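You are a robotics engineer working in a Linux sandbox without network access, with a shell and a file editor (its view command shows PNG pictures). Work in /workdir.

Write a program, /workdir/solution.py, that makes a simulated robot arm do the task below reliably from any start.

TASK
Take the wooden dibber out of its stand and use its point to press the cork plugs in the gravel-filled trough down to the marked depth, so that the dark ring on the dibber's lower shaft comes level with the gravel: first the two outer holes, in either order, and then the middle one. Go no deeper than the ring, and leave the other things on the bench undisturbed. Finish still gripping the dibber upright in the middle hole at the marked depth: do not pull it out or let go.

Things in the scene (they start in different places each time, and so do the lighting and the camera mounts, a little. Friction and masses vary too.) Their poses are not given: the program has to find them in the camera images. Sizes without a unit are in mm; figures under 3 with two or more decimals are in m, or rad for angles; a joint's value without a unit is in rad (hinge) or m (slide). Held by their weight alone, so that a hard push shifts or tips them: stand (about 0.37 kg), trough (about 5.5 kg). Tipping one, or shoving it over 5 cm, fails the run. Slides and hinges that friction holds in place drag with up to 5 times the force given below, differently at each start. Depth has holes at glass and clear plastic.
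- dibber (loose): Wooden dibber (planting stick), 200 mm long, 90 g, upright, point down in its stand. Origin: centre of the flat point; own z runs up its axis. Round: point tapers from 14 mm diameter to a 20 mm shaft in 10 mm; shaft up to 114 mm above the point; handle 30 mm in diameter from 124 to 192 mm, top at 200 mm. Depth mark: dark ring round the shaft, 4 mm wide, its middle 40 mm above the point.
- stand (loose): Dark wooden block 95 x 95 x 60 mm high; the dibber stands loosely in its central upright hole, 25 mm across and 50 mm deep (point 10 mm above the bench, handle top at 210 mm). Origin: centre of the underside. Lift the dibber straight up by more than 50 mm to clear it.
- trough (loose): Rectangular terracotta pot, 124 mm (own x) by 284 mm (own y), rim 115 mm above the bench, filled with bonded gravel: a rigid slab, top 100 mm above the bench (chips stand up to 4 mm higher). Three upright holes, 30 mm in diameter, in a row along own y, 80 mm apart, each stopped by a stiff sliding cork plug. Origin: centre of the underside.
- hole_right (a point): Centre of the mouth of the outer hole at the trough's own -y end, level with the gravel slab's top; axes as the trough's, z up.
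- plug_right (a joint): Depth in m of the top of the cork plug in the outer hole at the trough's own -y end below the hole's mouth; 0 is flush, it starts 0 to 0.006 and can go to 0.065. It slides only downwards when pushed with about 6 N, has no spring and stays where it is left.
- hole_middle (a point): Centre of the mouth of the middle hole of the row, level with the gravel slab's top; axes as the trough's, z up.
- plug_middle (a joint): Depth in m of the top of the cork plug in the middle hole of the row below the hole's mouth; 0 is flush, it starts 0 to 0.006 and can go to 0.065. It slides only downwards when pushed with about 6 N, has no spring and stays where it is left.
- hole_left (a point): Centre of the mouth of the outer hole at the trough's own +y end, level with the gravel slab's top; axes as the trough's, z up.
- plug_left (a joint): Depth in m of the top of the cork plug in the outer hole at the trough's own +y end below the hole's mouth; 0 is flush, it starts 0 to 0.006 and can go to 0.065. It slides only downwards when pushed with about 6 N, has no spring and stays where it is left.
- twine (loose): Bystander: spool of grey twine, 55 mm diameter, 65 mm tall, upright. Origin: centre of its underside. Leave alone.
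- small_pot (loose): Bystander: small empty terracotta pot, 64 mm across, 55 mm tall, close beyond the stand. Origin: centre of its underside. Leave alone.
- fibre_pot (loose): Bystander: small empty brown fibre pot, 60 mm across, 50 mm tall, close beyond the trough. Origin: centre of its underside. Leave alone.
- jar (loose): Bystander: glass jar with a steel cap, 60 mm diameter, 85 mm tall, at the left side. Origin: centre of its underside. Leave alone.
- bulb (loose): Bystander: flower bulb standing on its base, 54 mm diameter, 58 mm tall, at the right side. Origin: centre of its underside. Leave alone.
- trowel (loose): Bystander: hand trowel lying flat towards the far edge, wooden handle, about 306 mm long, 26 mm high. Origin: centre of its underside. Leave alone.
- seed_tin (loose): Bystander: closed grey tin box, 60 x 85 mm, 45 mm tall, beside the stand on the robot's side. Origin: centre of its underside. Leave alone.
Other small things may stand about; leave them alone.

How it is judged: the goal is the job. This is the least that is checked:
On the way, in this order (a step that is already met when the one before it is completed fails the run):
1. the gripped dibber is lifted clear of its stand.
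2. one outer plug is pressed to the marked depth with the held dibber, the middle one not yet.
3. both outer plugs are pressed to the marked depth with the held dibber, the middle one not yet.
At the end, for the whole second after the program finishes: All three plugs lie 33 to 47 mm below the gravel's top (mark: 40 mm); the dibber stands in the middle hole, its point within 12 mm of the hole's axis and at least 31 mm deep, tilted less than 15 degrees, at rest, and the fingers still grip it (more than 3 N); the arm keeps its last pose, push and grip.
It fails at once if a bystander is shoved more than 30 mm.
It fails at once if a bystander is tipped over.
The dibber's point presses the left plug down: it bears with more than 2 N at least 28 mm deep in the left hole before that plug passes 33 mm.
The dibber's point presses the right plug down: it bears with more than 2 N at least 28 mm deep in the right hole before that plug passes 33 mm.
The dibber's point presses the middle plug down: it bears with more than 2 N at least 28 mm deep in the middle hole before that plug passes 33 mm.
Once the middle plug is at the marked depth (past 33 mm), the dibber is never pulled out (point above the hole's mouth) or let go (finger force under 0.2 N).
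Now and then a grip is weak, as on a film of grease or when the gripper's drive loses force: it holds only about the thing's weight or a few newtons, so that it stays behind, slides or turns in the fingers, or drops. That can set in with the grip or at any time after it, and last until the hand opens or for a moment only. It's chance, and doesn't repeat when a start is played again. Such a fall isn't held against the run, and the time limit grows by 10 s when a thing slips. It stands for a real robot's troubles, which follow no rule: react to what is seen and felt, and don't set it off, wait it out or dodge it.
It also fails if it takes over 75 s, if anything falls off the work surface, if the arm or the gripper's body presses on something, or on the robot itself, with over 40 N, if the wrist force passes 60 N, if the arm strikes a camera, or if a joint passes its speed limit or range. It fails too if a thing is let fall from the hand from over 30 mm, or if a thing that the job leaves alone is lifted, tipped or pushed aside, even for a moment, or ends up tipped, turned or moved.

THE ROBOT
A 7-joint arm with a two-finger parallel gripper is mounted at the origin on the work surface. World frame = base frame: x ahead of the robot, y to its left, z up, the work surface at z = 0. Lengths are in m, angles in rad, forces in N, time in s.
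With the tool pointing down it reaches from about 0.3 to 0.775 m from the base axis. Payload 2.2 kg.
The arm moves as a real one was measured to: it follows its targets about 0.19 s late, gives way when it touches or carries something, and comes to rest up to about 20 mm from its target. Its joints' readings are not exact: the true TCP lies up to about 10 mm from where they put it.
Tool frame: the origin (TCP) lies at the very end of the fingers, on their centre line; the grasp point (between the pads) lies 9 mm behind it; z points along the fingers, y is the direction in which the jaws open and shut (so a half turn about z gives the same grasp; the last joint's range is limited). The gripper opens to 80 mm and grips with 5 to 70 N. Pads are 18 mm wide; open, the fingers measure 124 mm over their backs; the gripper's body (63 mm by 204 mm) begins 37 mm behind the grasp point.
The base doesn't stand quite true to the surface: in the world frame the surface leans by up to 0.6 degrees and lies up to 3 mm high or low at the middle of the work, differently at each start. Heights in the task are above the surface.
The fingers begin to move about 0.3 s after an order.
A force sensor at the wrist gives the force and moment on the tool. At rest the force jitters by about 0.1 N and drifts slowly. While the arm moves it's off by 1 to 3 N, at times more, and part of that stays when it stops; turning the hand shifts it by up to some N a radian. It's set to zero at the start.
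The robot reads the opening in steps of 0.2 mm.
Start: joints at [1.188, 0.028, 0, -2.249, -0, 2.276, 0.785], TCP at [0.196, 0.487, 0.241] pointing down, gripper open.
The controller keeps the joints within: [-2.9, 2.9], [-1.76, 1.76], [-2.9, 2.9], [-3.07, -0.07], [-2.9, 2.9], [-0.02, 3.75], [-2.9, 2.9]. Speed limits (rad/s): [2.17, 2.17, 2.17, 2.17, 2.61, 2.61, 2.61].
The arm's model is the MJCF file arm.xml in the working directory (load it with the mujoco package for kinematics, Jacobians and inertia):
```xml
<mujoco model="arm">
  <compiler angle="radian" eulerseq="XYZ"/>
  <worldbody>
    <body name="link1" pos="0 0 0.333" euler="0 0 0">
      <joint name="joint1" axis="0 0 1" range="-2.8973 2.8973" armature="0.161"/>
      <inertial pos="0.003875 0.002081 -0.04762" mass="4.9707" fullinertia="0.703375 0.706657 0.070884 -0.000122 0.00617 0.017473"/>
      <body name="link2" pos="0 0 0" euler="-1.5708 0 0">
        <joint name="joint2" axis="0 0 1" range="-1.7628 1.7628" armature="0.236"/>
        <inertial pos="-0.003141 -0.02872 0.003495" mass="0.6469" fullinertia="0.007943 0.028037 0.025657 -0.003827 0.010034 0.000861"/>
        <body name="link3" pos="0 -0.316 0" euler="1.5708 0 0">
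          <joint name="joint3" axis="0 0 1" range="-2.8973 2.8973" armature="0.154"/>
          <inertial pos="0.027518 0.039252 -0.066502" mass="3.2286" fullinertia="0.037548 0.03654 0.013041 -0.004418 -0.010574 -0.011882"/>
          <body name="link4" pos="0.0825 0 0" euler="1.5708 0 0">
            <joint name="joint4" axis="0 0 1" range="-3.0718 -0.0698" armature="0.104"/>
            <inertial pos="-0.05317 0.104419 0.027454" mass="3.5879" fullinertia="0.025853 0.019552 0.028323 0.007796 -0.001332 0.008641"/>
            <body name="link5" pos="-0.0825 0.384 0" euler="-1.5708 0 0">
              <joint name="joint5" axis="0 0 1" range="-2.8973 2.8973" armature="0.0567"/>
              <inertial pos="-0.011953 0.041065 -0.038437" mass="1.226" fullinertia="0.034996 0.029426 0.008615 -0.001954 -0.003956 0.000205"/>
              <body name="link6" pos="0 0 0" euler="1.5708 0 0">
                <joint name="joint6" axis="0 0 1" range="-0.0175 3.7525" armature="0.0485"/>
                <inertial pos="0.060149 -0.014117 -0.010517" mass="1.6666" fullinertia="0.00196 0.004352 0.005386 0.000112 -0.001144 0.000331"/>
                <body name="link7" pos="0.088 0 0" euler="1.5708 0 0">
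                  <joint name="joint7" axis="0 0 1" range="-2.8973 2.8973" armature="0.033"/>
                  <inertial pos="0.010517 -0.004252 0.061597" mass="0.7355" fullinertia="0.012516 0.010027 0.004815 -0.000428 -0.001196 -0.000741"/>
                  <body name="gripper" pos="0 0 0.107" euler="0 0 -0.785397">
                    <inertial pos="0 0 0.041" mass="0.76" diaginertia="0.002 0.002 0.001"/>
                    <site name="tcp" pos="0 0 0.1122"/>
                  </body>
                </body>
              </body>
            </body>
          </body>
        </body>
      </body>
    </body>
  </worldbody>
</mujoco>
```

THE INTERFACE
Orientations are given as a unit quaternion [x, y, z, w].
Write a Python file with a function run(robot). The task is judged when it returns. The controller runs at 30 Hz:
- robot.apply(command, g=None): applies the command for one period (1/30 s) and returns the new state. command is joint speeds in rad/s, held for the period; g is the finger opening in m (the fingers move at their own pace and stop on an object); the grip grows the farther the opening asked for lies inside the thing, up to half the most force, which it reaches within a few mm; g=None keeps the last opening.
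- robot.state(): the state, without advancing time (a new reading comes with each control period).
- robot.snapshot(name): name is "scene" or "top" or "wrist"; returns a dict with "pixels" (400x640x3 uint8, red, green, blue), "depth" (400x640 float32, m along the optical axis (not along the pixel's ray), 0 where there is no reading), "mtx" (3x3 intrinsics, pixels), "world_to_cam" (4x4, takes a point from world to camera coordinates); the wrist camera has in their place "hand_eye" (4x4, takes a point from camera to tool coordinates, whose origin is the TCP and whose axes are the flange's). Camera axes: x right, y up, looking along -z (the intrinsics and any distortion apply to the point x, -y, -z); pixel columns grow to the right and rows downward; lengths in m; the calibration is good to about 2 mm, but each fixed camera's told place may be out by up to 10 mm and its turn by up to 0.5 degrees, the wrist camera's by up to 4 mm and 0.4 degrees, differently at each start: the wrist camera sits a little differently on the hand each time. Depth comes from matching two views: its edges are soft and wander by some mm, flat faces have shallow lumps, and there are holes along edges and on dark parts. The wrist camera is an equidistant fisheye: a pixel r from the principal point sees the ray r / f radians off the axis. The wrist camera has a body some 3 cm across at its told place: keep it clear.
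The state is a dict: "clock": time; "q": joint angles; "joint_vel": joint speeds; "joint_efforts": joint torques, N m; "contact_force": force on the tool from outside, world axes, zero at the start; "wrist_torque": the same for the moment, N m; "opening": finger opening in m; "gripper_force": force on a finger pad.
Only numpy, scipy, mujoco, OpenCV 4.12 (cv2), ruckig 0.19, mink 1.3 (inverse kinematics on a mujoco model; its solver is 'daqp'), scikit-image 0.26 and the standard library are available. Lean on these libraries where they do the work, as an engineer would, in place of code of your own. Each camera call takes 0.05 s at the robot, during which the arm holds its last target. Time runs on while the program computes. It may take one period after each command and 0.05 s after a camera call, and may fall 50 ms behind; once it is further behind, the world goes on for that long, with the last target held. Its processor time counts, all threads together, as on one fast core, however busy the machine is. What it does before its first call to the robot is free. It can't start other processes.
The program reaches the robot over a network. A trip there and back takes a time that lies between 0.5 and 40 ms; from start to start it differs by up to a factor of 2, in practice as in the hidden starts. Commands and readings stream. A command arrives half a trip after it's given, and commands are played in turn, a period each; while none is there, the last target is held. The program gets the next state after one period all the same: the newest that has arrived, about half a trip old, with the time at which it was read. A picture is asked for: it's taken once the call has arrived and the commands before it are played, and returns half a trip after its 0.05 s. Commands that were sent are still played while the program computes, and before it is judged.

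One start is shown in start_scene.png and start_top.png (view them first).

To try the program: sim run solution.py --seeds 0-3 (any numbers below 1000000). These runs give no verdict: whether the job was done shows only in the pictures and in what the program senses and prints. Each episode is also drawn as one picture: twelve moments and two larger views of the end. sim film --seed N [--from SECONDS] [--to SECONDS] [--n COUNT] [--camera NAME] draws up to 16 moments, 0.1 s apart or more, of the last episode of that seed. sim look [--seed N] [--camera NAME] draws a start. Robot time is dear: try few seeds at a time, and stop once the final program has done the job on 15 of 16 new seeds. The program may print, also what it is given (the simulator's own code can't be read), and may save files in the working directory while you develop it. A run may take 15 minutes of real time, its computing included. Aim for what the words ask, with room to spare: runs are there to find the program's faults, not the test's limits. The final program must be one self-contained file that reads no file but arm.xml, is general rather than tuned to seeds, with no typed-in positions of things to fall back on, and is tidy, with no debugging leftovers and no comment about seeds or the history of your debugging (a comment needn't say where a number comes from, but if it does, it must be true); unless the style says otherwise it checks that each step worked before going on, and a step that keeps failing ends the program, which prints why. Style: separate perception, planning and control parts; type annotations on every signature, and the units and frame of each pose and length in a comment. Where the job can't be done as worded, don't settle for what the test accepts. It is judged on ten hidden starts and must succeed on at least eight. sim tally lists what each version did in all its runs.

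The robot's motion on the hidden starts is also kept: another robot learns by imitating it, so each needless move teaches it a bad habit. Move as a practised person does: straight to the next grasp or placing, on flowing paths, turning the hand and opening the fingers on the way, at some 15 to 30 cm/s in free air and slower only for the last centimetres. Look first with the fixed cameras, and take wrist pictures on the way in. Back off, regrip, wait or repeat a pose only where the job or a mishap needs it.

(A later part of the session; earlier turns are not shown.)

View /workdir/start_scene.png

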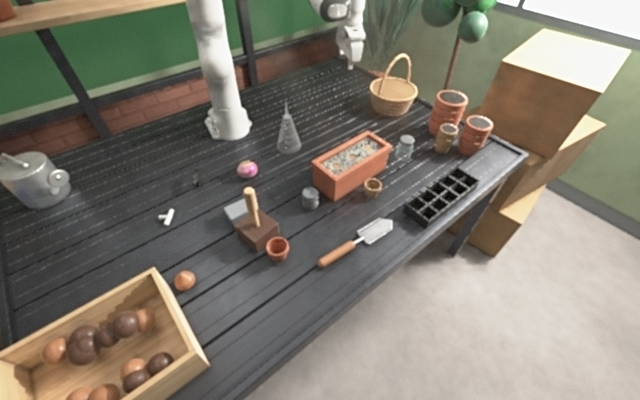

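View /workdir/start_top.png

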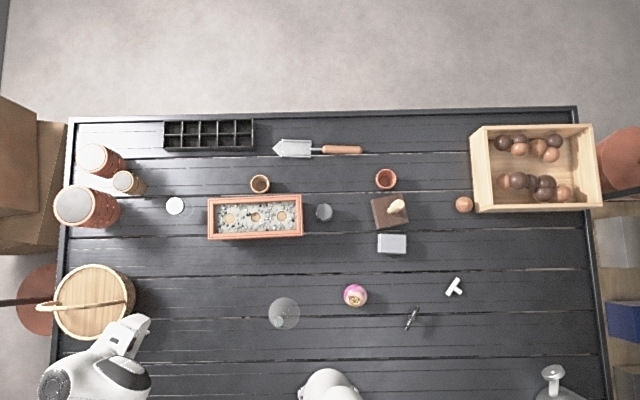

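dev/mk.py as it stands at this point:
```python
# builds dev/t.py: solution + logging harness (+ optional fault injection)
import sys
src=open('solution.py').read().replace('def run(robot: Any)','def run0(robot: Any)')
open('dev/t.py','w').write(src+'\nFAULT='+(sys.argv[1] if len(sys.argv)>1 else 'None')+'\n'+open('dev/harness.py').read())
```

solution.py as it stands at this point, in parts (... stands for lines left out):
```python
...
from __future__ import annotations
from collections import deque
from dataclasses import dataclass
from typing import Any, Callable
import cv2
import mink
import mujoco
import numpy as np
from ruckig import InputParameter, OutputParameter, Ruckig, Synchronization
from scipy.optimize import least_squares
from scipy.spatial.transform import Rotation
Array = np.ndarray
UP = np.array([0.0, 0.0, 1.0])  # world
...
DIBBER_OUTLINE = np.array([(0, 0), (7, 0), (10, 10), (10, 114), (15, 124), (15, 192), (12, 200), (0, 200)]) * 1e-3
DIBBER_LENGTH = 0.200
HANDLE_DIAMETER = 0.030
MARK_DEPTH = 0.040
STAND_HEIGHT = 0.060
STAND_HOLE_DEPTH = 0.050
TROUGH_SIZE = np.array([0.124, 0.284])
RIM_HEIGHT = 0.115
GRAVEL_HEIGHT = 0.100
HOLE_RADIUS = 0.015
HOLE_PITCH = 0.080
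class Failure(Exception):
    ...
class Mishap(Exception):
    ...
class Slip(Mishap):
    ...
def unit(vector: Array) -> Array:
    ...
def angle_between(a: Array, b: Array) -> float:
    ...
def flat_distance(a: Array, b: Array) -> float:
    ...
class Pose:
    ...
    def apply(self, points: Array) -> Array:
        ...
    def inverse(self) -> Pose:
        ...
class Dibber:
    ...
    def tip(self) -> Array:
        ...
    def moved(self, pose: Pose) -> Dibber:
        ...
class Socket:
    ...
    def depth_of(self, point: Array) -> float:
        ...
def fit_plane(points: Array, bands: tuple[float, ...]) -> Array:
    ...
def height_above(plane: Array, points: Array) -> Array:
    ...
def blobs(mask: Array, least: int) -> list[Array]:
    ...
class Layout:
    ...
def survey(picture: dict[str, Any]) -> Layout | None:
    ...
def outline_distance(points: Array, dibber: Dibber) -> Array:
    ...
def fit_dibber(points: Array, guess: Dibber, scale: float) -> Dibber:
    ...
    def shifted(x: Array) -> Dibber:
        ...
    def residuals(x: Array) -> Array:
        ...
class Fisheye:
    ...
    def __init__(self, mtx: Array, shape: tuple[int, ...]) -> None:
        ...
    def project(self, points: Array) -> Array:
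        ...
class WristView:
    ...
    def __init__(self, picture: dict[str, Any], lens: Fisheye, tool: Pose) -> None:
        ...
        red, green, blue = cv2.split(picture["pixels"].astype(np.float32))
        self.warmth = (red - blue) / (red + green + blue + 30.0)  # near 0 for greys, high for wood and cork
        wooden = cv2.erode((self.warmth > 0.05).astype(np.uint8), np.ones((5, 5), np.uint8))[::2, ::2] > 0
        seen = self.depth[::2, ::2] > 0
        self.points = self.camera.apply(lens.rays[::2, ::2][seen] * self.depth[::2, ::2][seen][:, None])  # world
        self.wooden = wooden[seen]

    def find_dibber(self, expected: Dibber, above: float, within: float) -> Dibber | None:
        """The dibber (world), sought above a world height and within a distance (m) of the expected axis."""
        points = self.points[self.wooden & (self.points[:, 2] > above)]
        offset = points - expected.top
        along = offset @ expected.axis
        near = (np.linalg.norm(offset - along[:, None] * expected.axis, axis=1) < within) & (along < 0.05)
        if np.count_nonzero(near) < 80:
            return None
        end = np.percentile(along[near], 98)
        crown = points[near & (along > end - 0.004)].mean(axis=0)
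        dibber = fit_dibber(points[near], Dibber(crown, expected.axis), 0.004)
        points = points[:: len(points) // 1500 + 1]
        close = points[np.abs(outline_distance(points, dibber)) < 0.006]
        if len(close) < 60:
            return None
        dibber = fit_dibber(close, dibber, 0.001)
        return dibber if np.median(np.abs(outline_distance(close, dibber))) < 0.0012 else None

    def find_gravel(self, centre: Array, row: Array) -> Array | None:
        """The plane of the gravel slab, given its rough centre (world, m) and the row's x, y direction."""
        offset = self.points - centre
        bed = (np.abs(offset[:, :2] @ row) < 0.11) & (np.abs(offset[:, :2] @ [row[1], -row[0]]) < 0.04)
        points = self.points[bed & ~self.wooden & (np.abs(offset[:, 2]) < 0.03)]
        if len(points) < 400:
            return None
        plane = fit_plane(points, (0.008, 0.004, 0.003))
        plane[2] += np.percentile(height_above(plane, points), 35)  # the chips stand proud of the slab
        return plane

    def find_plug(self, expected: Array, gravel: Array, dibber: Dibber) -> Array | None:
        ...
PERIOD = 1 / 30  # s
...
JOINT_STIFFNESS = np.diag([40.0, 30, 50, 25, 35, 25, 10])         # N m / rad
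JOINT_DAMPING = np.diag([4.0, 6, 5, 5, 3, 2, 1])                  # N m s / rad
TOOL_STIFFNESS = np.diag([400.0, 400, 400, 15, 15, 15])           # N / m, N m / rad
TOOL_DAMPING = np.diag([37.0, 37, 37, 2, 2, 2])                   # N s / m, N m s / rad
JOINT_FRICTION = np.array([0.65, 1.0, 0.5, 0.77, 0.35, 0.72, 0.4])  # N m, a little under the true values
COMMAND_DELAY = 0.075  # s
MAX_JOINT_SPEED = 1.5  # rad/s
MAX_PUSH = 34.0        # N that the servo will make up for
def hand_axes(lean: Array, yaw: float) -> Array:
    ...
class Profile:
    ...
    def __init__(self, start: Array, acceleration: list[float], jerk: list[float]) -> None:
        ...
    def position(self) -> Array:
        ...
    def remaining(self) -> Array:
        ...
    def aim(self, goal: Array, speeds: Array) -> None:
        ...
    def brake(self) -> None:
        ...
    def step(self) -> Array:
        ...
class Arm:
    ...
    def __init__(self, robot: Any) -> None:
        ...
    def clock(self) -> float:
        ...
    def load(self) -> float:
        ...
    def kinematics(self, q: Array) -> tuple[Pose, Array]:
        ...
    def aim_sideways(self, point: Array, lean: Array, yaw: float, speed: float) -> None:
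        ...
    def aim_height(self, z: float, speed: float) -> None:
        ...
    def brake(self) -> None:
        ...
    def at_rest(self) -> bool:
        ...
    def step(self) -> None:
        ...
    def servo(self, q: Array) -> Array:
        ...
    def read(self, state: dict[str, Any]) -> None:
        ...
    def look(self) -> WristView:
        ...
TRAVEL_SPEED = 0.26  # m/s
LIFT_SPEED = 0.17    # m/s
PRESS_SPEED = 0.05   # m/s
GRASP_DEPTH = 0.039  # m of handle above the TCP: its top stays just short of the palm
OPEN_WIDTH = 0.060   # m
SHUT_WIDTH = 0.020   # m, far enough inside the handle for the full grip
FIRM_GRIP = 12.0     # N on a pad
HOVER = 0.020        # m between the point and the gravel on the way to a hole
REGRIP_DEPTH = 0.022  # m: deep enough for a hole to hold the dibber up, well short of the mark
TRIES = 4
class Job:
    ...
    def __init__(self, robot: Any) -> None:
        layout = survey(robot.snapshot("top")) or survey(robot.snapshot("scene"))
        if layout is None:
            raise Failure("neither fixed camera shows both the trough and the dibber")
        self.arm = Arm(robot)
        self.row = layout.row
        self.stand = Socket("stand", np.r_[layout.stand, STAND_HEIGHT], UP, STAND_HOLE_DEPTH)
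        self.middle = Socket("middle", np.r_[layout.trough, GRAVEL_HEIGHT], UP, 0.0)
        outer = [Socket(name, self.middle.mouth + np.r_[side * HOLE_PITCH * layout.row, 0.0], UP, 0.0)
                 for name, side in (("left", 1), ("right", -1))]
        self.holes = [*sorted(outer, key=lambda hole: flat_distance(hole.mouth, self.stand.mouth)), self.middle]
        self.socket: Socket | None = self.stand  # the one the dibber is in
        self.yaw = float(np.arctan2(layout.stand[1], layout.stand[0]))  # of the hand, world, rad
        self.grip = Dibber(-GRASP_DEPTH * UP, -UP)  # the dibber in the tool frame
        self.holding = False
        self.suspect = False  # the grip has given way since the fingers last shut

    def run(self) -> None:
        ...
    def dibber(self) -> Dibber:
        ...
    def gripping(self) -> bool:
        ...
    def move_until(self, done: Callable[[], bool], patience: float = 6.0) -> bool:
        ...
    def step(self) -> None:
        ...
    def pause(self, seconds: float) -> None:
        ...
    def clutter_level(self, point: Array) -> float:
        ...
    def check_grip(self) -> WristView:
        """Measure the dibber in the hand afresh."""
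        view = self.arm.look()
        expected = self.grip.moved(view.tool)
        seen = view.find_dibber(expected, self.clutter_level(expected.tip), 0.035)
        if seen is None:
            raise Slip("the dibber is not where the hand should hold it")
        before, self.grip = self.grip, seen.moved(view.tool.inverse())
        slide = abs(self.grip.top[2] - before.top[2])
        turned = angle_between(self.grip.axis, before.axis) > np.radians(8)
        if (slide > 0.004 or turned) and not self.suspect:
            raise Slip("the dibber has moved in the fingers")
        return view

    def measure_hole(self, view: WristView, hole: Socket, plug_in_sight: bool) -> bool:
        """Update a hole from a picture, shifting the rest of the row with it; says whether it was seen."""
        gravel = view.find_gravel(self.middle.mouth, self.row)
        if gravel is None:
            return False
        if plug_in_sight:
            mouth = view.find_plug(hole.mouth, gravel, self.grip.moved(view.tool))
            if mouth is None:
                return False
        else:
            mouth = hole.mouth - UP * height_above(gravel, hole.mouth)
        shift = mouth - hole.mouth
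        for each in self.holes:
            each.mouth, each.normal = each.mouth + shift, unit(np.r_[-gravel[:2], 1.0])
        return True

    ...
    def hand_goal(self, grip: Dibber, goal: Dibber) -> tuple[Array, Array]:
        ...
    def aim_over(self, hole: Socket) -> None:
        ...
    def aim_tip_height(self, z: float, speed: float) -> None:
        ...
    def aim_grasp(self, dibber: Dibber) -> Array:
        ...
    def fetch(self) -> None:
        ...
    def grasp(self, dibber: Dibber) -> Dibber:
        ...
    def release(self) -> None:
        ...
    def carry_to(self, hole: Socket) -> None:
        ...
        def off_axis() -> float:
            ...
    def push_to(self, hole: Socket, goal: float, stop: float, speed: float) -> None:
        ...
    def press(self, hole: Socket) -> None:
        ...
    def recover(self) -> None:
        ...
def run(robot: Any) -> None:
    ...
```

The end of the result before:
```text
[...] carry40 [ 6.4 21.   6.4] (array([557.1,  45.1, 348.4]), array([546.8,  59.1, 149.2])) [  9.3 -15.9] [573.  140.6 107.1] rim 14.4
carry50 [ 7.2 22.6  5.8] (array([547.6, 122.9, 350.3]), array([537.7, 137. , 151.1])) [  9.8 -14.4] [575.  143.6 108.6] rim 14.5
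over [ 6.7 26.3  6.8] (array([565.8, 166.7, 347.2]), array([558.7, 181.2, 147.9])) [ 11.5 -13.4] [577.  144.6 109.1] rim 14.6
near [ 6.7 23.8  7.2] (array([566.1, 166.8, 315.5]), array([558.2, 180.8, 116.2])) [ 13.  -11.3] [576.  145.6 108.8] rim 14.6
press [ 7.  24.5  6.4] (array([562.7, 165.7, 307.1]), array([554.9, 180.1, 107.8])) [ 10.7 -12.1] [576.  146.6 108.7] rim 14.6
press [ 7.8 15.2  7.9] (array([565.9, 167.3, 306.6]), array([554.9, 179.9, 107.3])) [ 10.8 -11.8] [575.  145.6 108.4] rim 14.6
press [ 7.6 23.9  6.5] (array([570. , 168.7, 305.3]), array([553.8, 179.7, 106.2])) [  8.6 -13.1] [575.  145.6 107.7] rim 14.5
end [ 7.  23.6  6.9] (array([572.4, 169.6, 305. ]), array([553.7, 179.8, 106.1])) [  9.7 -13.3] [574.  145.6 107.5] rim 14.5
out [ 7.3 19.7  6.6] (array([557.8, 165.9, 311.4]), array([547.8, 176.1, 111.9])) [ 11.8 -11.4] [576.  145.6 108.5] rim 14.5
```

```bash
cd /workdir; sed -i 's/points), 35)/points), 25)/' solution.py; sed -i 's/ or survey(robot.snapshot("scene"))/ or survey(robot.snapshot("top"))/; s/neither fixed camera shows both/the top camera does not show both/' solution.py; python dev/mk.py; sim run dev/t.py --seeds 0-3
cat > dev/show.py <<'E'
import sys,pickle,numpy as np,cv2
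np.set_printoptions(precision=1,suppress=True,linewidth=220)
D=pickle.load(open(sys.argv[1],'rb'));t0,t1,st=(float(x) for x in (sys.argv[2:5] or (0,99,4)))
rows=[(l['clock'],'%.2f tcp %s tip %s F %s push %.0f o %.1f g %.1f'%(l['clock'],l['tcp']*1e3,l['tip']*1e3,l['contact_force'],l['push'],l['opening']*1e3,l['gripper_force'])) for l in D['log'][::int(st)]]
for i,n,dt,T,o in D['ev']:
    t=D['pics'][i][1]['clock']
    if n=='find_dibber' and o is not None:s='top %s tip %s | tool %s %s'%(o[0]*1e3,(o[0]-.2*o[1])*1e3,(o[0]-T[0])@T[1]*1e3,(o[0]-.2*o[1]-T[0])@T[1]*1e3)
    else:s=None if o is None else o*1e3
    if n!='find_gravel':rows.append((t,'   * %.2f %s %s'%(t,n,s)))
for t,s in sorted(rows):
    if t0<=t<=t1:print(s)
ims=[]
for n,s,p in D['pics']:
    if n=='wrist' and t0<=s['clock']<=t1:
        im=p['pixels'][40:,180:460,::-1].copy();cv2.putText(im,'%.2f'%s['clock'],(5,20),0,.6,(0,255,0),2);ims.append(im)
while len(ims)%7:ims.append(ims[0]*0)
cv2.imwrite('dev/a.png',np.vstack([np.hstack(ims[i:i+7]) for i in range(0,len(ims),7)]))
E
```

```text
seed 0: ran (12.77 s, 0.05 s of it while the program computed)
  peaks (forces smoothed over 0.04 s; joint_speed as a share of its limit): {'wrist_N': 11.92, 'joint_speed': 0.25}
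  printed:
    11.5 s: the point is stuck 36 mm deep at the left hole
    Stopped: no recovery
    end force [ 1.  -0.6 10.7] grip 35.0 open 0.029232
    /workdir/dev/r_5913198013.pkl
seed 1: ran (14.08 s, 0.05 s of it while the program computed)
  peaks (forces smoothed over 0.04 s; joint_speed as a share of its limit): {'wrist_N': 11.75, 'joint_speed': 0.3}
  printed:
    12.8 s: the point is stuck 37 mm deep at the right hole
    Stopped: no recovery
    end force [-1.1  1.4 10.8] grip 34.9 open 0.029232
    /workdir/dev/r_5911911520.pkl
seed 2: ran (13.95 s, 0.05 s of it while the program computed)
  peaks (forces smoothed over 0.04 s; joint_speed as a share of its limit): {'wrist_N': 11.61, 'joint_speed': 0.25}
  printed:
    12.6 s: the point is stuck 35 mm deep at the left hole
    Stopped: no recovery
    end force [-0.4  0.3 10.8] grip 35.0 open 0.029232
    /workdir/dev/r_5917293146.pkl
seed 3: ran (14.12 s)
  peaks (forces smoothed over 0.04 s; joint_speed as a share of its limit): {'wrist_N': 12.05, 'joint_speed': 0.32}
  printed:
    12.8 s: the point is stuck 38 mm deep at the right hole
    Stopped: no recovery
    end force [-0.4 -0.4 10.7] grip 35.0 open 0.029232
    /workdir/dev/r_5911032005.pkl
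seed 0 drawn, picture: /workdir/pics/film_10_0.png
seed 1 drawn, picture: /workdir/pics/film_10_1.png
seed 2 drawn, picture: /workdir/pics/film_10_2.png
seed 3 drawn, picture: /workdir/pics/film_10_3.png
4 run
```

```bash
cd /workdir; python dev/show.py dev/r_5917293146.pkl 0 99 3
```

View /workdir/dev/a.png

```text
0.14 tcp [196.1 487.  239.8] tip [195.9 486.6  78.8] F [-0.  0. -0.] push 0 o 80.6 g 0.0
0.24 tcp [196.1 487.  239.8] tip [195.9 486.6  78.8] F [ 0.1 -0.2  0.1] push 0 o 80.6 g 0.0
0.34 tcp [196.2 486.9 239.9] tip [196.  486.6  78.9] F [-1.1  0.1 -0.9] push 0 o 80.6 g 0.0
0.44 tcp [199.2 486.1 242.1] tip [199.3 486.4  81.1] F [-1.1 -0.1 -1.2] push 0 o 79.8 g 0.0
0.54 tcp [209.1 481.5 246.8] tip [209.4 482.4  85.8] F [-0.3  0.9  0.1] push 0 o 72.1 g 0.0
0.64 tcp [226.  471.8 252.3] tip [226.5 472.8  91.3] F [-1.6  1.7  0.1] push 0 o 62.7 g 0.0
0.74 tcp [248.  457.8 257.8] tip [248.5 458.8  96.8] F [-0.3 -0.2 -0.3] push 0 o 60.3 g 0.0
0.84 tcp [271.2 442.2 262.6] tip [271.7 443.  101.6] F [ 0.6 -0.   0.8] push 0 o 60.1 g 0.0
0.94 tcp [293.3 427.  264.3] tip [293.8 427.7 103.3] F [-0.8 -0.2  0.5] push 0 o 60.1 g 0.0
1.04 tcp [314.1 411.7 264.2] tip [314.6 412.3 103.2] F [-0.5 -0.2  0.9] push 0 o 60.1 g 0.0
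1.14 tcp [334.  395.7 264.1] tip [334.2 396.  103.1] F [-0.8 -1.4  1.3] push 0 o 60.1 g 0.0
1.24 tcp [354.7 380.8 264. ] tip [354.7 380.7 103. ] F [-0.4 -0.1  0.2] push 0 o 60.1 g 0.0
1.34 tcp [376.5 366.8 263.7] tip [376.2 366.5 102.7] F [-0.  -1.  -1.7] push 0 o 60.1 g 0.0
1.44 tcp [398.6 352.9 263. ] tip [398.1 352.5 102. ] F [-0.3  0.2 -1.4] push 0 o 60.1 g 0.0
1.54 tcp [420.8 338.9 262.4] tip [420.1 338.4 101.4] F [-0.2  0.9 -1.8] push 0 o 60.1 g 0.0
1.64 tcp [442.8 324.6 262.2] tip [442.1 324.1 101.2] F [ 0.6 -0.4 -0.6] push 0 o 60.1 g 0.0
1.74 tcp [464.7 310.3 262.2] tip [463.9 309.8 101.2] F [-0.6 -1.  -0.4] push 0 o 60.1 g 0.0
1.84 tcp [486.5 295.9 262.3] tip [485.7 295.4 101.3] F [ 1.3 -0.2 -0.5] push 0 o 60.1 g 0.0
   * 1.97 find_dibber top [569.5 243.1 219.5] tip [575.6 242.8  19.6] | tool [32.7 62.4 42.9] [ 39.1  65.8 242.7]
2.00 tcp [520.7 273.4 262.7] tip [519.8 272.9 101.7] F [-1.4  0.8 -0.3] push 0 o 60.1 g 0.0
2.10 tcp [540.2 260.5 262.6] tip [539.4 260.1 101.6] F [ 1.  -0.8 -0.7] push 0 o 60.1 g 0.0
2.20 tcp [554.2 252.6 262. ] tip [553.7 252.4 101. ] F [ 0.5  0.2 -0.7] push 0 o 60.1 g 0.0
2.30 tcp [563.3 248.4 262.2] tip [564.  247.8 101.2] F [ 1.  -0.2  0.6] push 0 o 60.1 g 0.0
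2.40 tcp [568.2 246.1 261. ] tip [570.7 245.4 100. ] F [-0.4 -0.1  1.5] push 0 o 60.1 g 0.0
2.50 tcp [570.7 244.7 254.6] tip [575.2 244.3  93.7] F [-0.1 -0.6  0.4] push 0 o 60.1 g 0.0
2.60 tcp [570.2 244.2 242.9] tip [574.9 243.8  82. ] F [-0.1 -0.2  0.4] push 0 o 60.1 g 0.0
2.70 tcp [570.  243.4 230.5] tip [574.6 243.1  69.6] F [-0.6 -0.6 -0. ] push 0 o 60.1 g 0.0
   * 2.77 find_dibber top [567.5 242.2 216.6] tip [572.9 242.5  16.7] | tool [-3.  -0.4  7.8] [ -2.8  -1.1 207.8]
2.87 tcp [570.3 242.5 211.2] tip [574.6 242.2  50.3] F [-0.7 -0.1 -0.5] push 0 o 60.1 g 0.0
2.97 tcp [570.2 242.5 202.8] tip [574.3 242.1  41.8] F [ 0.2 -0.6  0.5] push 0 o 60.1 g 0.0
3.07 tcp [569.4 242.3 195.3] tip [573.6 241.9  34.3] F [-0.7 -0.2  0.3] push 0 o 60.1 g 0.0
3.17 tcp [568.3 241.9 186.8] tip [572.5 241.6  25.9] F [ 0.2 -0.2 -0.1] push 0 o 60.1 g 0.0
3.27 tcp [568.2 241.9 179.5] tip [572.5 241.6  18.5] F [-0.4 -0.5 -0.9] push 0 o 60.1 g 0.0
3.37 tcp [568.3 241.9 177. ] tip [572.5 241.7  16. ] F [ 0.1 -0.4  0.6] push 0 o 60.1 g 0.0
3.47 tcp [568.3 241.9 177. ] tip [572.6 241.7  16. ] F [ 0.  -0.3  0.5] push 0 o 59.3 g 0.0
3.57 tcp [568.3 241.9 177. ] tip [572.6 241.7  16. ] F [-0.1 -0.3  0.1] push 0 o 51.6 g 0.0
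3.67 tcp [568.3 241.9 177. ] tip [572.6 241.7  16. ] F [ 0.  -0.5  0.2] push 0 o 41.8 g 0.0
3.77 tcp [568.3 241.9 177. ] tip [572.6 241.7  16. ] F [-0.2 -0.2  0.4] push 0 o 31.9 g 0.0
   * 3.86 find_dibber top [567.2 241.4 217.5] tip [572.  242.6  17.6] | tool [ -0.3   0.5 -40.6] [ -0.1  -1.1 159.4]
3.92 tcp [568.3 241.9 177. ] tip [572.  242.6  17.6] F [-0.1 -0.1  0.9] push 0 o 29.2 g 35.0
4.03 tcp [568.3 241.9 177. ] tip [572.  242.6  17.6] F [-0.1 -0.3 -0.3] push 0 o 29.2 g 35.0
4.12 tcp [568.4 242.  177.6] tip [572.3 242.8  18.3] F [-0.6 -0.6 -1.7] push 0 o 29.2 g 35.0
4.22 tcp [569.2 242.3 182.7] tip [573.6 243.3  23.3] F [-0.3  0.  -2.3] push 0 o 29.2 g 35.0
4.33 tcp [569.7 242.4 195. ] tip [574.1 243.4  35.6] F [ 0.8 -0.5 -2. ] push 0 o 29.2 g 35.0
   * 4.46 find_dibber top [568.9 241.7 256.9] tip [574.1 243.3  57. ] | tool [ -0.3   0.6 -40.7] [ -0.5  -1.3 159.3]
4.49 tcp [570.2 242.3 226. ] tip [574.2 243.2  66.7] F [-1.5  0.8  0.2] push 0 o 29.2 g 35.0
4.59 tcp [570.2 242.2 243.4] tip [574.5 243.2  84.1] F [ 0.  -0.1 -0.3] push 0 o 29.2 g 35.0
4.69 tcp [569.6 241.9 255.9] tip [574.1 242.9  96.7] F [-0.3 -0.8 -0.2] push 0 o 29.2 g 35.0
4.79 tcp [569.2 241.6 267.9] tip [573.3 242.3 108.7] F [ 0.5  1.  -1.9] push 0 o 29.2 g 35.0
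4.89 tcp [569.5 239.7 282.1] tip [573.1 240.3 122.8] F [-0.   0.  -0.9] push 0 o 29.2 g 35.0
4.99 tcp [570.4 232.4 296.9] tip [573.8 233.1 137.6] F [-0.8  0.3 -2.1] push 0 o 29.2 g 35.0
5.09 tcp [571.8 218.3 308.3] tip [575.4 219.1 149. ] F [ 0.4  0.1 -1.8] push 0 o 29.2 g 35.0
5.19 tcp [573.3 198.  313.5] tip [577.2 199.  154.3] F [ 0.6  0.3 -1.9] push 0 o 29.2 g 35.0
5.29 tcp [572.4 171.8 313.1] tip [575.2 172.4 153.8] F [-0.6  0.7 -2.4] push 0 o 29.2 g 35.0
5.39 tcp [571.  143.8 311.8] tip [572.9 144.  152.4] F [-0.9  1.6 -1.9] push 0 o 29.2 g 35.0
5.49 tcp [570.1 117.1 311.1] tip [571.7 117.2 151.8] F [-1.2  0.2 -1.4] push 0 o 29.2 g 35.0
5.59 tcp [569.4  91.3 311. ] tip [570.8  91.3 151.6] F [-1.6  1.6 -0.4] push 0 o 29.2 g 35.0
5.69 tcp [568.8  65.9 311.1] tip [570.   65.8 151.8] F [ 0.6  0.1 -1.8] push 0 o 29.2 g 35.0
5.79 tcp [568.4  40.2 311.4] tip [569.4  40.2 152.1] F [ 0.1  0.6 -1.7] push 0 o 29.2 g 35.0
5.89 tcp [568.3  14.4 311.7] tip [569.3  14.4 152.4] F [ 1.2 -2.  -0.3] push 0 o 29.2 g 35.0
5.99 tcp [568.4 -11.5 311.7] tip [569.4 -11.5 152.4] F [-0.2  0.  -1.7] push 0 o 29.2 g 35.0
6.09 tcp [567.7 -37.4 311.4] tip [568.6 -37.5 152.1] F [-1.9 -0.9 -0.7] push 0 o 29.2 g 35.0
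6.19 tcp [567.4 -63.2 311.1] tip [568.2 -63.3 151.8] F [-0.8 -0.1 -1.1] push 0 o 29.2 g 35.0
6.29 tcp [567.3 -89.  310.8] tip [567.9 -89.  151.5] F [ 0.1 -0.5 -1.3] push 0 o 29.2 g 35.0
   * 6.42 find_dibber top [ 566.9 -116.7  351.3] tip [ 568.6 -116.9  151.3] | tool [ -0.4   0.6 -40.6] [  0.4  -1.4 159.4]
   * 6.42 find_plug [ 563.2 -183.   106.3]
6.45 tcp [ 567.6 -128.8  310.6] tip [ 568.6 -129.1  151.3] F [ 0.8 -1.1 -0.1] push 0 o 29.2 g 35.0
6.55 tcp [ 568.  -148.9  310.5] tip [ 568.9 -149.1  151.1] F [ 0.7 -1.4 -1.5] push 0 o 29.2 g 35.0
6.65 tcp [ 568.4 -160.8  310.2] tip [ 569.4 -161.1  150.9] F [-0.  -1.2 -2.3] push 0 o 29.2 g 35.0
6.75 tcp [ 566.5 -169.1  310.5] tip [ 567.6 -169.4  151.1] F [ 0.8 -0.1 -1.1] push 0 o 29.2 g 35.0
6.85 tcp [ 564.6 -175.5  311. ] tip [ 566.3 -176.4  151.6] F [ 0.2 -0.9  0.4] push 0 o 29.2 g 35.0
   * 6.92 find_dibber top [ 562.7 -177.2  350.3] tip [ 565.  -178.3  150.3] | tool [ -0.2   0.6 -40.5] [ -0.3  -1.4 159.5]
   * 6.92 find_plug [ 561.2 -183.   104.2]
7.02 tcp [ 560.8 -178.5  302.6] tip [ 562.9 -180.1  143.1] F [ 0.  -0.1 -1.2] push 0 o 29.2 g 35.0
7.12 tcp [ 558.7 -177.8  295.8] tip [ 560.5 -179.4  136.3] F [ 0.2  0.  -0.7] push 0 o 29.2 g 35.0
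7.22 tcp [ 558.1 -177.7  290. ] tip [ 559.8 -179.3  130.6] F [-0.4 -0.1 -0.6] push 0 o 29.2 g 35.0
7.32 tcp [ 557.6 -177.7  283.5] tip [ 559.2 -179.6  124. ] F [-1.6 -0.6 -1.4] push 0 o 29.2 g 35.0
7.42 tcp [ 557.8 -177.8  277.4] tip [ 559.3 -179.7  117.9] F [-0.4 -0.4 -2. ] push 0 o 29.2 g 35.0
7.52 tcp [ 558.  -177.9  275.3] tip [ 559.4 -179.8  115.8] F [-0.4 -0.  -1.3] push 0 o 29.2 g 35.0
7.62 tcp [ 558.  -178.   275.2] tip [ 559.3 -180.   115.7] F [-0.5 -0.3 -1. ] push 0 o 29.2 g 35.0
7.72 tcp [ 558.  -178.1  275.1] tip [ 559.2 -180.1  115.7] F [-0.5 -0.2 -1.2] push 0 o 29.2 g 35.0
7.82 tcp [ 557.9 -178.2  275.1] tip [ 559.2 -180.3  115.7] F [-0.5 -0.1 -1. ] push 0 o 29.2 g 35.0
7.92 tcp [ 557.9 -178.2  275.1] tip [ 559.1 -180.4  115.7] F [-0.6 -0.3 -1.1] push 0 o 29.2 g 35.0
8.02 tcp [ 557.9 -178.3  275.1] tip [ 559.1 -180.6  115.7] F [-0.6 -0.2 -1. ] push 0 o 29.2 g 35.0
8.12 tcp [ 557.9 -178.4  275.1] tip [ 559.1 -180.7  115.7] F [-0.5 -0.  -1. ] push 0 o 29.2 g 35.0
8.22 tcp [ 557.9 -178.4  275.1] tip [ 559.  -180.8  115.7] F [-0.5 -0.2 -1. ] push 0 o 29.2 g 35.0
8.32 tcp [ 557.8 -178.5  275.1] tip [ 559.  -180.9  115.7] F [-0.5 -0.2 -1. ] push 0 o 29.2 g 35.0
8.42 tcp [ 557.9 -178.5  275.2] tip [ 559.  -181.   115.7] F [-0.4 -0.2 -1.1] push 0 o 29.2 g 35.0
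8.52 tcp [ 557.9 -178.6  275.2] tip [ 559.  -181.1  115.8] F [-0.5 -0.3 -0.7] push 0 o 29.2 g 35.0
8.62 tcp [ 558.3 -178.8  274.3] tip [ 559.5 -181.4  114.8] F [-0.7 -0.5 -1.1] push 0 o 29.2 g 35.0
8.72 tcp [ 559.7 -179.2  270.5] tip [ 561.2 -182.   111.1] F [ 0.  -0.4 -1.6] push 0 o 29.2 g 35.0
8.82 tcp [ 560.4 -179.4  264.9] tip [ 562.2 -182.3  105.5] F [-0.  -0.9 -0.9] push 0 o 29.2 g 35.0
8.92 tcp [ 561.2 -179.7  260.3] tip [ 563.4 -182.7  100.8] F [-0.6 -0.4  3.2] push 3 o 29.2 g 35.0
9.02 tcp [ 562.  -180.   260.3] tip [ 565.  -183.4  100.8] F [-1.5 -0.2  8.6] push 4 o 29.2 g 35.0
9.12 tcp [ 562.7 -180.3  260. ] tip [ 566.3 -183.9  100.6] F [-1.3 -0.1 11.3] push 8 o 29.2 g 35.0
9.22 tcp [ 562.8 -180.3  259.4] tip [ 566.6 -184.1  100. ] F [-0.9 -0.1 10.6] push 10 o 29.2 g 35.0
9.32 tcp [ 561.7 -179.9  257.4] tip [ 565.2 -183.6   98. ] F [-1.1 -0.1 11.6] push 10 o 29.2 g 35.0
9.42 tcp [ 561.1 -179.7  253.7] tip [ 564.4 -183.3   94.3] F [-1.1  0.4 11.8] push 11 o 29.2 g 35.0
9.52 tcp [ 561.1 -179.7  249. ] tip [ 564.3 -183.1   89.5] F [-1.  -0.5 11.3] push 11 o 29.2 g 35.0
9.62 tcp [ 561.3 -179.7  243.9] tip [ 564.2 -183.    84.5] F [-0.9 -0.  11.2] push 11 o 29.2 g 35.0
   * 9.71 find_dibber top [ 560.8 -178.9  280.9] tip [ 562.  -182.6   81. ] | tool [  0.2   0.4 -40.7] [ -2.6  -0.8 159.3]
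9.78 tcp [ 561.7 -179.7  236.3] tip [ 562.1 -182.6   77.1] F [-0.8 -0.3 11.2] push 10 o 29.2 g 35.0
9.88 tcp [ 561.7 -179.6  232.4] tip [ 562.1 -182.5   73.2] F [-0.8  0.4 10.5] push 10 o 29.2 g 35.0
9.97 tcp [ 561.7 -179.6  230.4] tip [ 562.  -182.4   71.1] F [-0.6  0.   9.3] push 10 o 29.2 g 35.0
10.07 tcp [ 561.6 -179.6  230.3] tip [ 562.  -182.4   71.1] F [-0.7  0.1  9.5] push 9 o 29.2 g 35.0
10.18 tcp [ 561.6 -179.6  230.2] tip [ 561.9 -182.4   71. ] F [-0.6  0.3 10.8] push 10 o 29.2 g 35.0
10.28 tcp [ 561.6 -179.5  229.8] tip [ 562.  -182.4   70.5] F [-0.6  0.  10.4] push 10 o 29.2 g 35.0
10.38 tcp [ 561.6 -179.6  229.6] tip [ 562.2 -182.4   70.3] F [-0.8  0.1 10.8] push 10 o 29.2 g 35.0
10.47 tcp [ 561.5 -179.5  229.3] tip [ 562.  -182.4   70. ] F [-0.7  0.1 10.4] push 10 o 29.2 g 35.0
10.57 tcp [ 561.3 -179.4  228.9] tip [ 561.8 -182.3   69.6] F [-0.5  0.2 10.5] push 10 o 29.2 g 35.0
10.68 tcp [ 561.2 -179.4  228.6] tip [ 561.7 -182.3   69.4] F [-0.3  0.3 10.6] push 10 o 29.2 g 35.0
10.78 tcp [ 561.2 -179.4  228.6] tip [ 561.7 -182.3   69.3] F [-0.5  0.3 10.7] push 10 o 29.2 g 35.0
10.88 tcp [ 561.2 -179.4  228.6] tip [ 561.7 -182.3   69.3] F [-0.5  0.1 10.6] push 10 o 29.2 g 35.0
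10.97 tcp [ 561.2 -179.4  228.6] tip [ 561.7 -182.3   69.3] F [-0.3  0.2 10.7] push 10 o 29.2 g 35.0
11.07 tcp [ 561.2 -179.4  228.6] tip [ 561.7 -182.3   69.3] F [-0.3  0.3 10.7] push 10 o 29.2 g 35.0
11.18 tcp [ 561.2 -179.4  228.6] tip [ 561.7 -182.4   69.3] F [-0.4  0.2 10.6] push 10 o 29.2 g 35.0
11.28 tcp [ 561.2 -179.5  228.6] tip [ 561.6 -182.4   69.3] F [-0.5  0.4 10.8] push 10 o 29.2 g 35.0
11.38 tcp [ 561.2 -179.4  228.6] tip [ 561.6 -182.4   69.3] F [-0.4  0.3 10.6] push 10 o 29.2 g 35.0
11.47 tcp [ 561.2 -179.4  228.6] tip [ 561.6 -182.4   69.3] F [-0.5  0.1 10.7] push 10 o 29.2 g 35.0
11.57 tcp [ 561.2 -179.5  228.6] tip [ 561.6 -182.4   69.3] F [-0.3  0.2 10.7] push 10 o 29.2 g 35.0
11.68 tcp [ 561.2 -179.4  228.6] tip [ 561.6 -182.4   69.3] F [-0.5  0.2 10.8] push 10 o 29.2 g 35.0
11.78 tcp [ 561.2 -179.5  228.6] tip [ 561.6 -182.4   69.3] F [-0.4  0.4 10.7] push 10 o 29.2 g 35.0
11.88 tcp [ 561.2 -179.5  228.6] tip [ 561.6 -182.4   69.3] F [-0.3  0.4 10.8] push 10 o 29.2 g 35.0
11.97 tcp [ 561.2 -179.5  228.6] tip [ 561.6 -182.4   69.3] F [-0.2  0.3 10.8] push 10 o 29.2 g 35.0
12.07 tcp [ 561.1 -179.5  228.6] tip [ 561.6 -182.4   69.3] F [-0.3  0.3 10.6] push 10 o 29.2 g 35.0
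12.18 tcp [ 561.1 -179.5  228.5] tip [ 561.6 -182.4   69.3] F [-0.2  0.5 10.7] push 10 o 29.2 g 35.0
12.28 tcp [ 561.1 -179.5  228.5] tip [ 561.6 -182.4   69.3] F [-0.4  0.3 10.7] push 10 o 29.2 g 35.0
12.38 tcp [ 561.1 -179.5  228.5] tip [ 561.6 -182.4   69.3] F [-0.2  0.5 10.6] push 10 o 29.2 g 35.0
12.47 tcp [ 561.1 -179.5  228.5] tip [ 561.6 -182.4   69.3] F [-0.4  0.4 10.6] push 10 o 29.2 g 35.0
12.57 tcp [ 561.1 -179.5  228.5] tip [ 561.6 -182.4   69.3] F [-0.2  0.4 10.8] push 10 o 29.2 g 35.0
```

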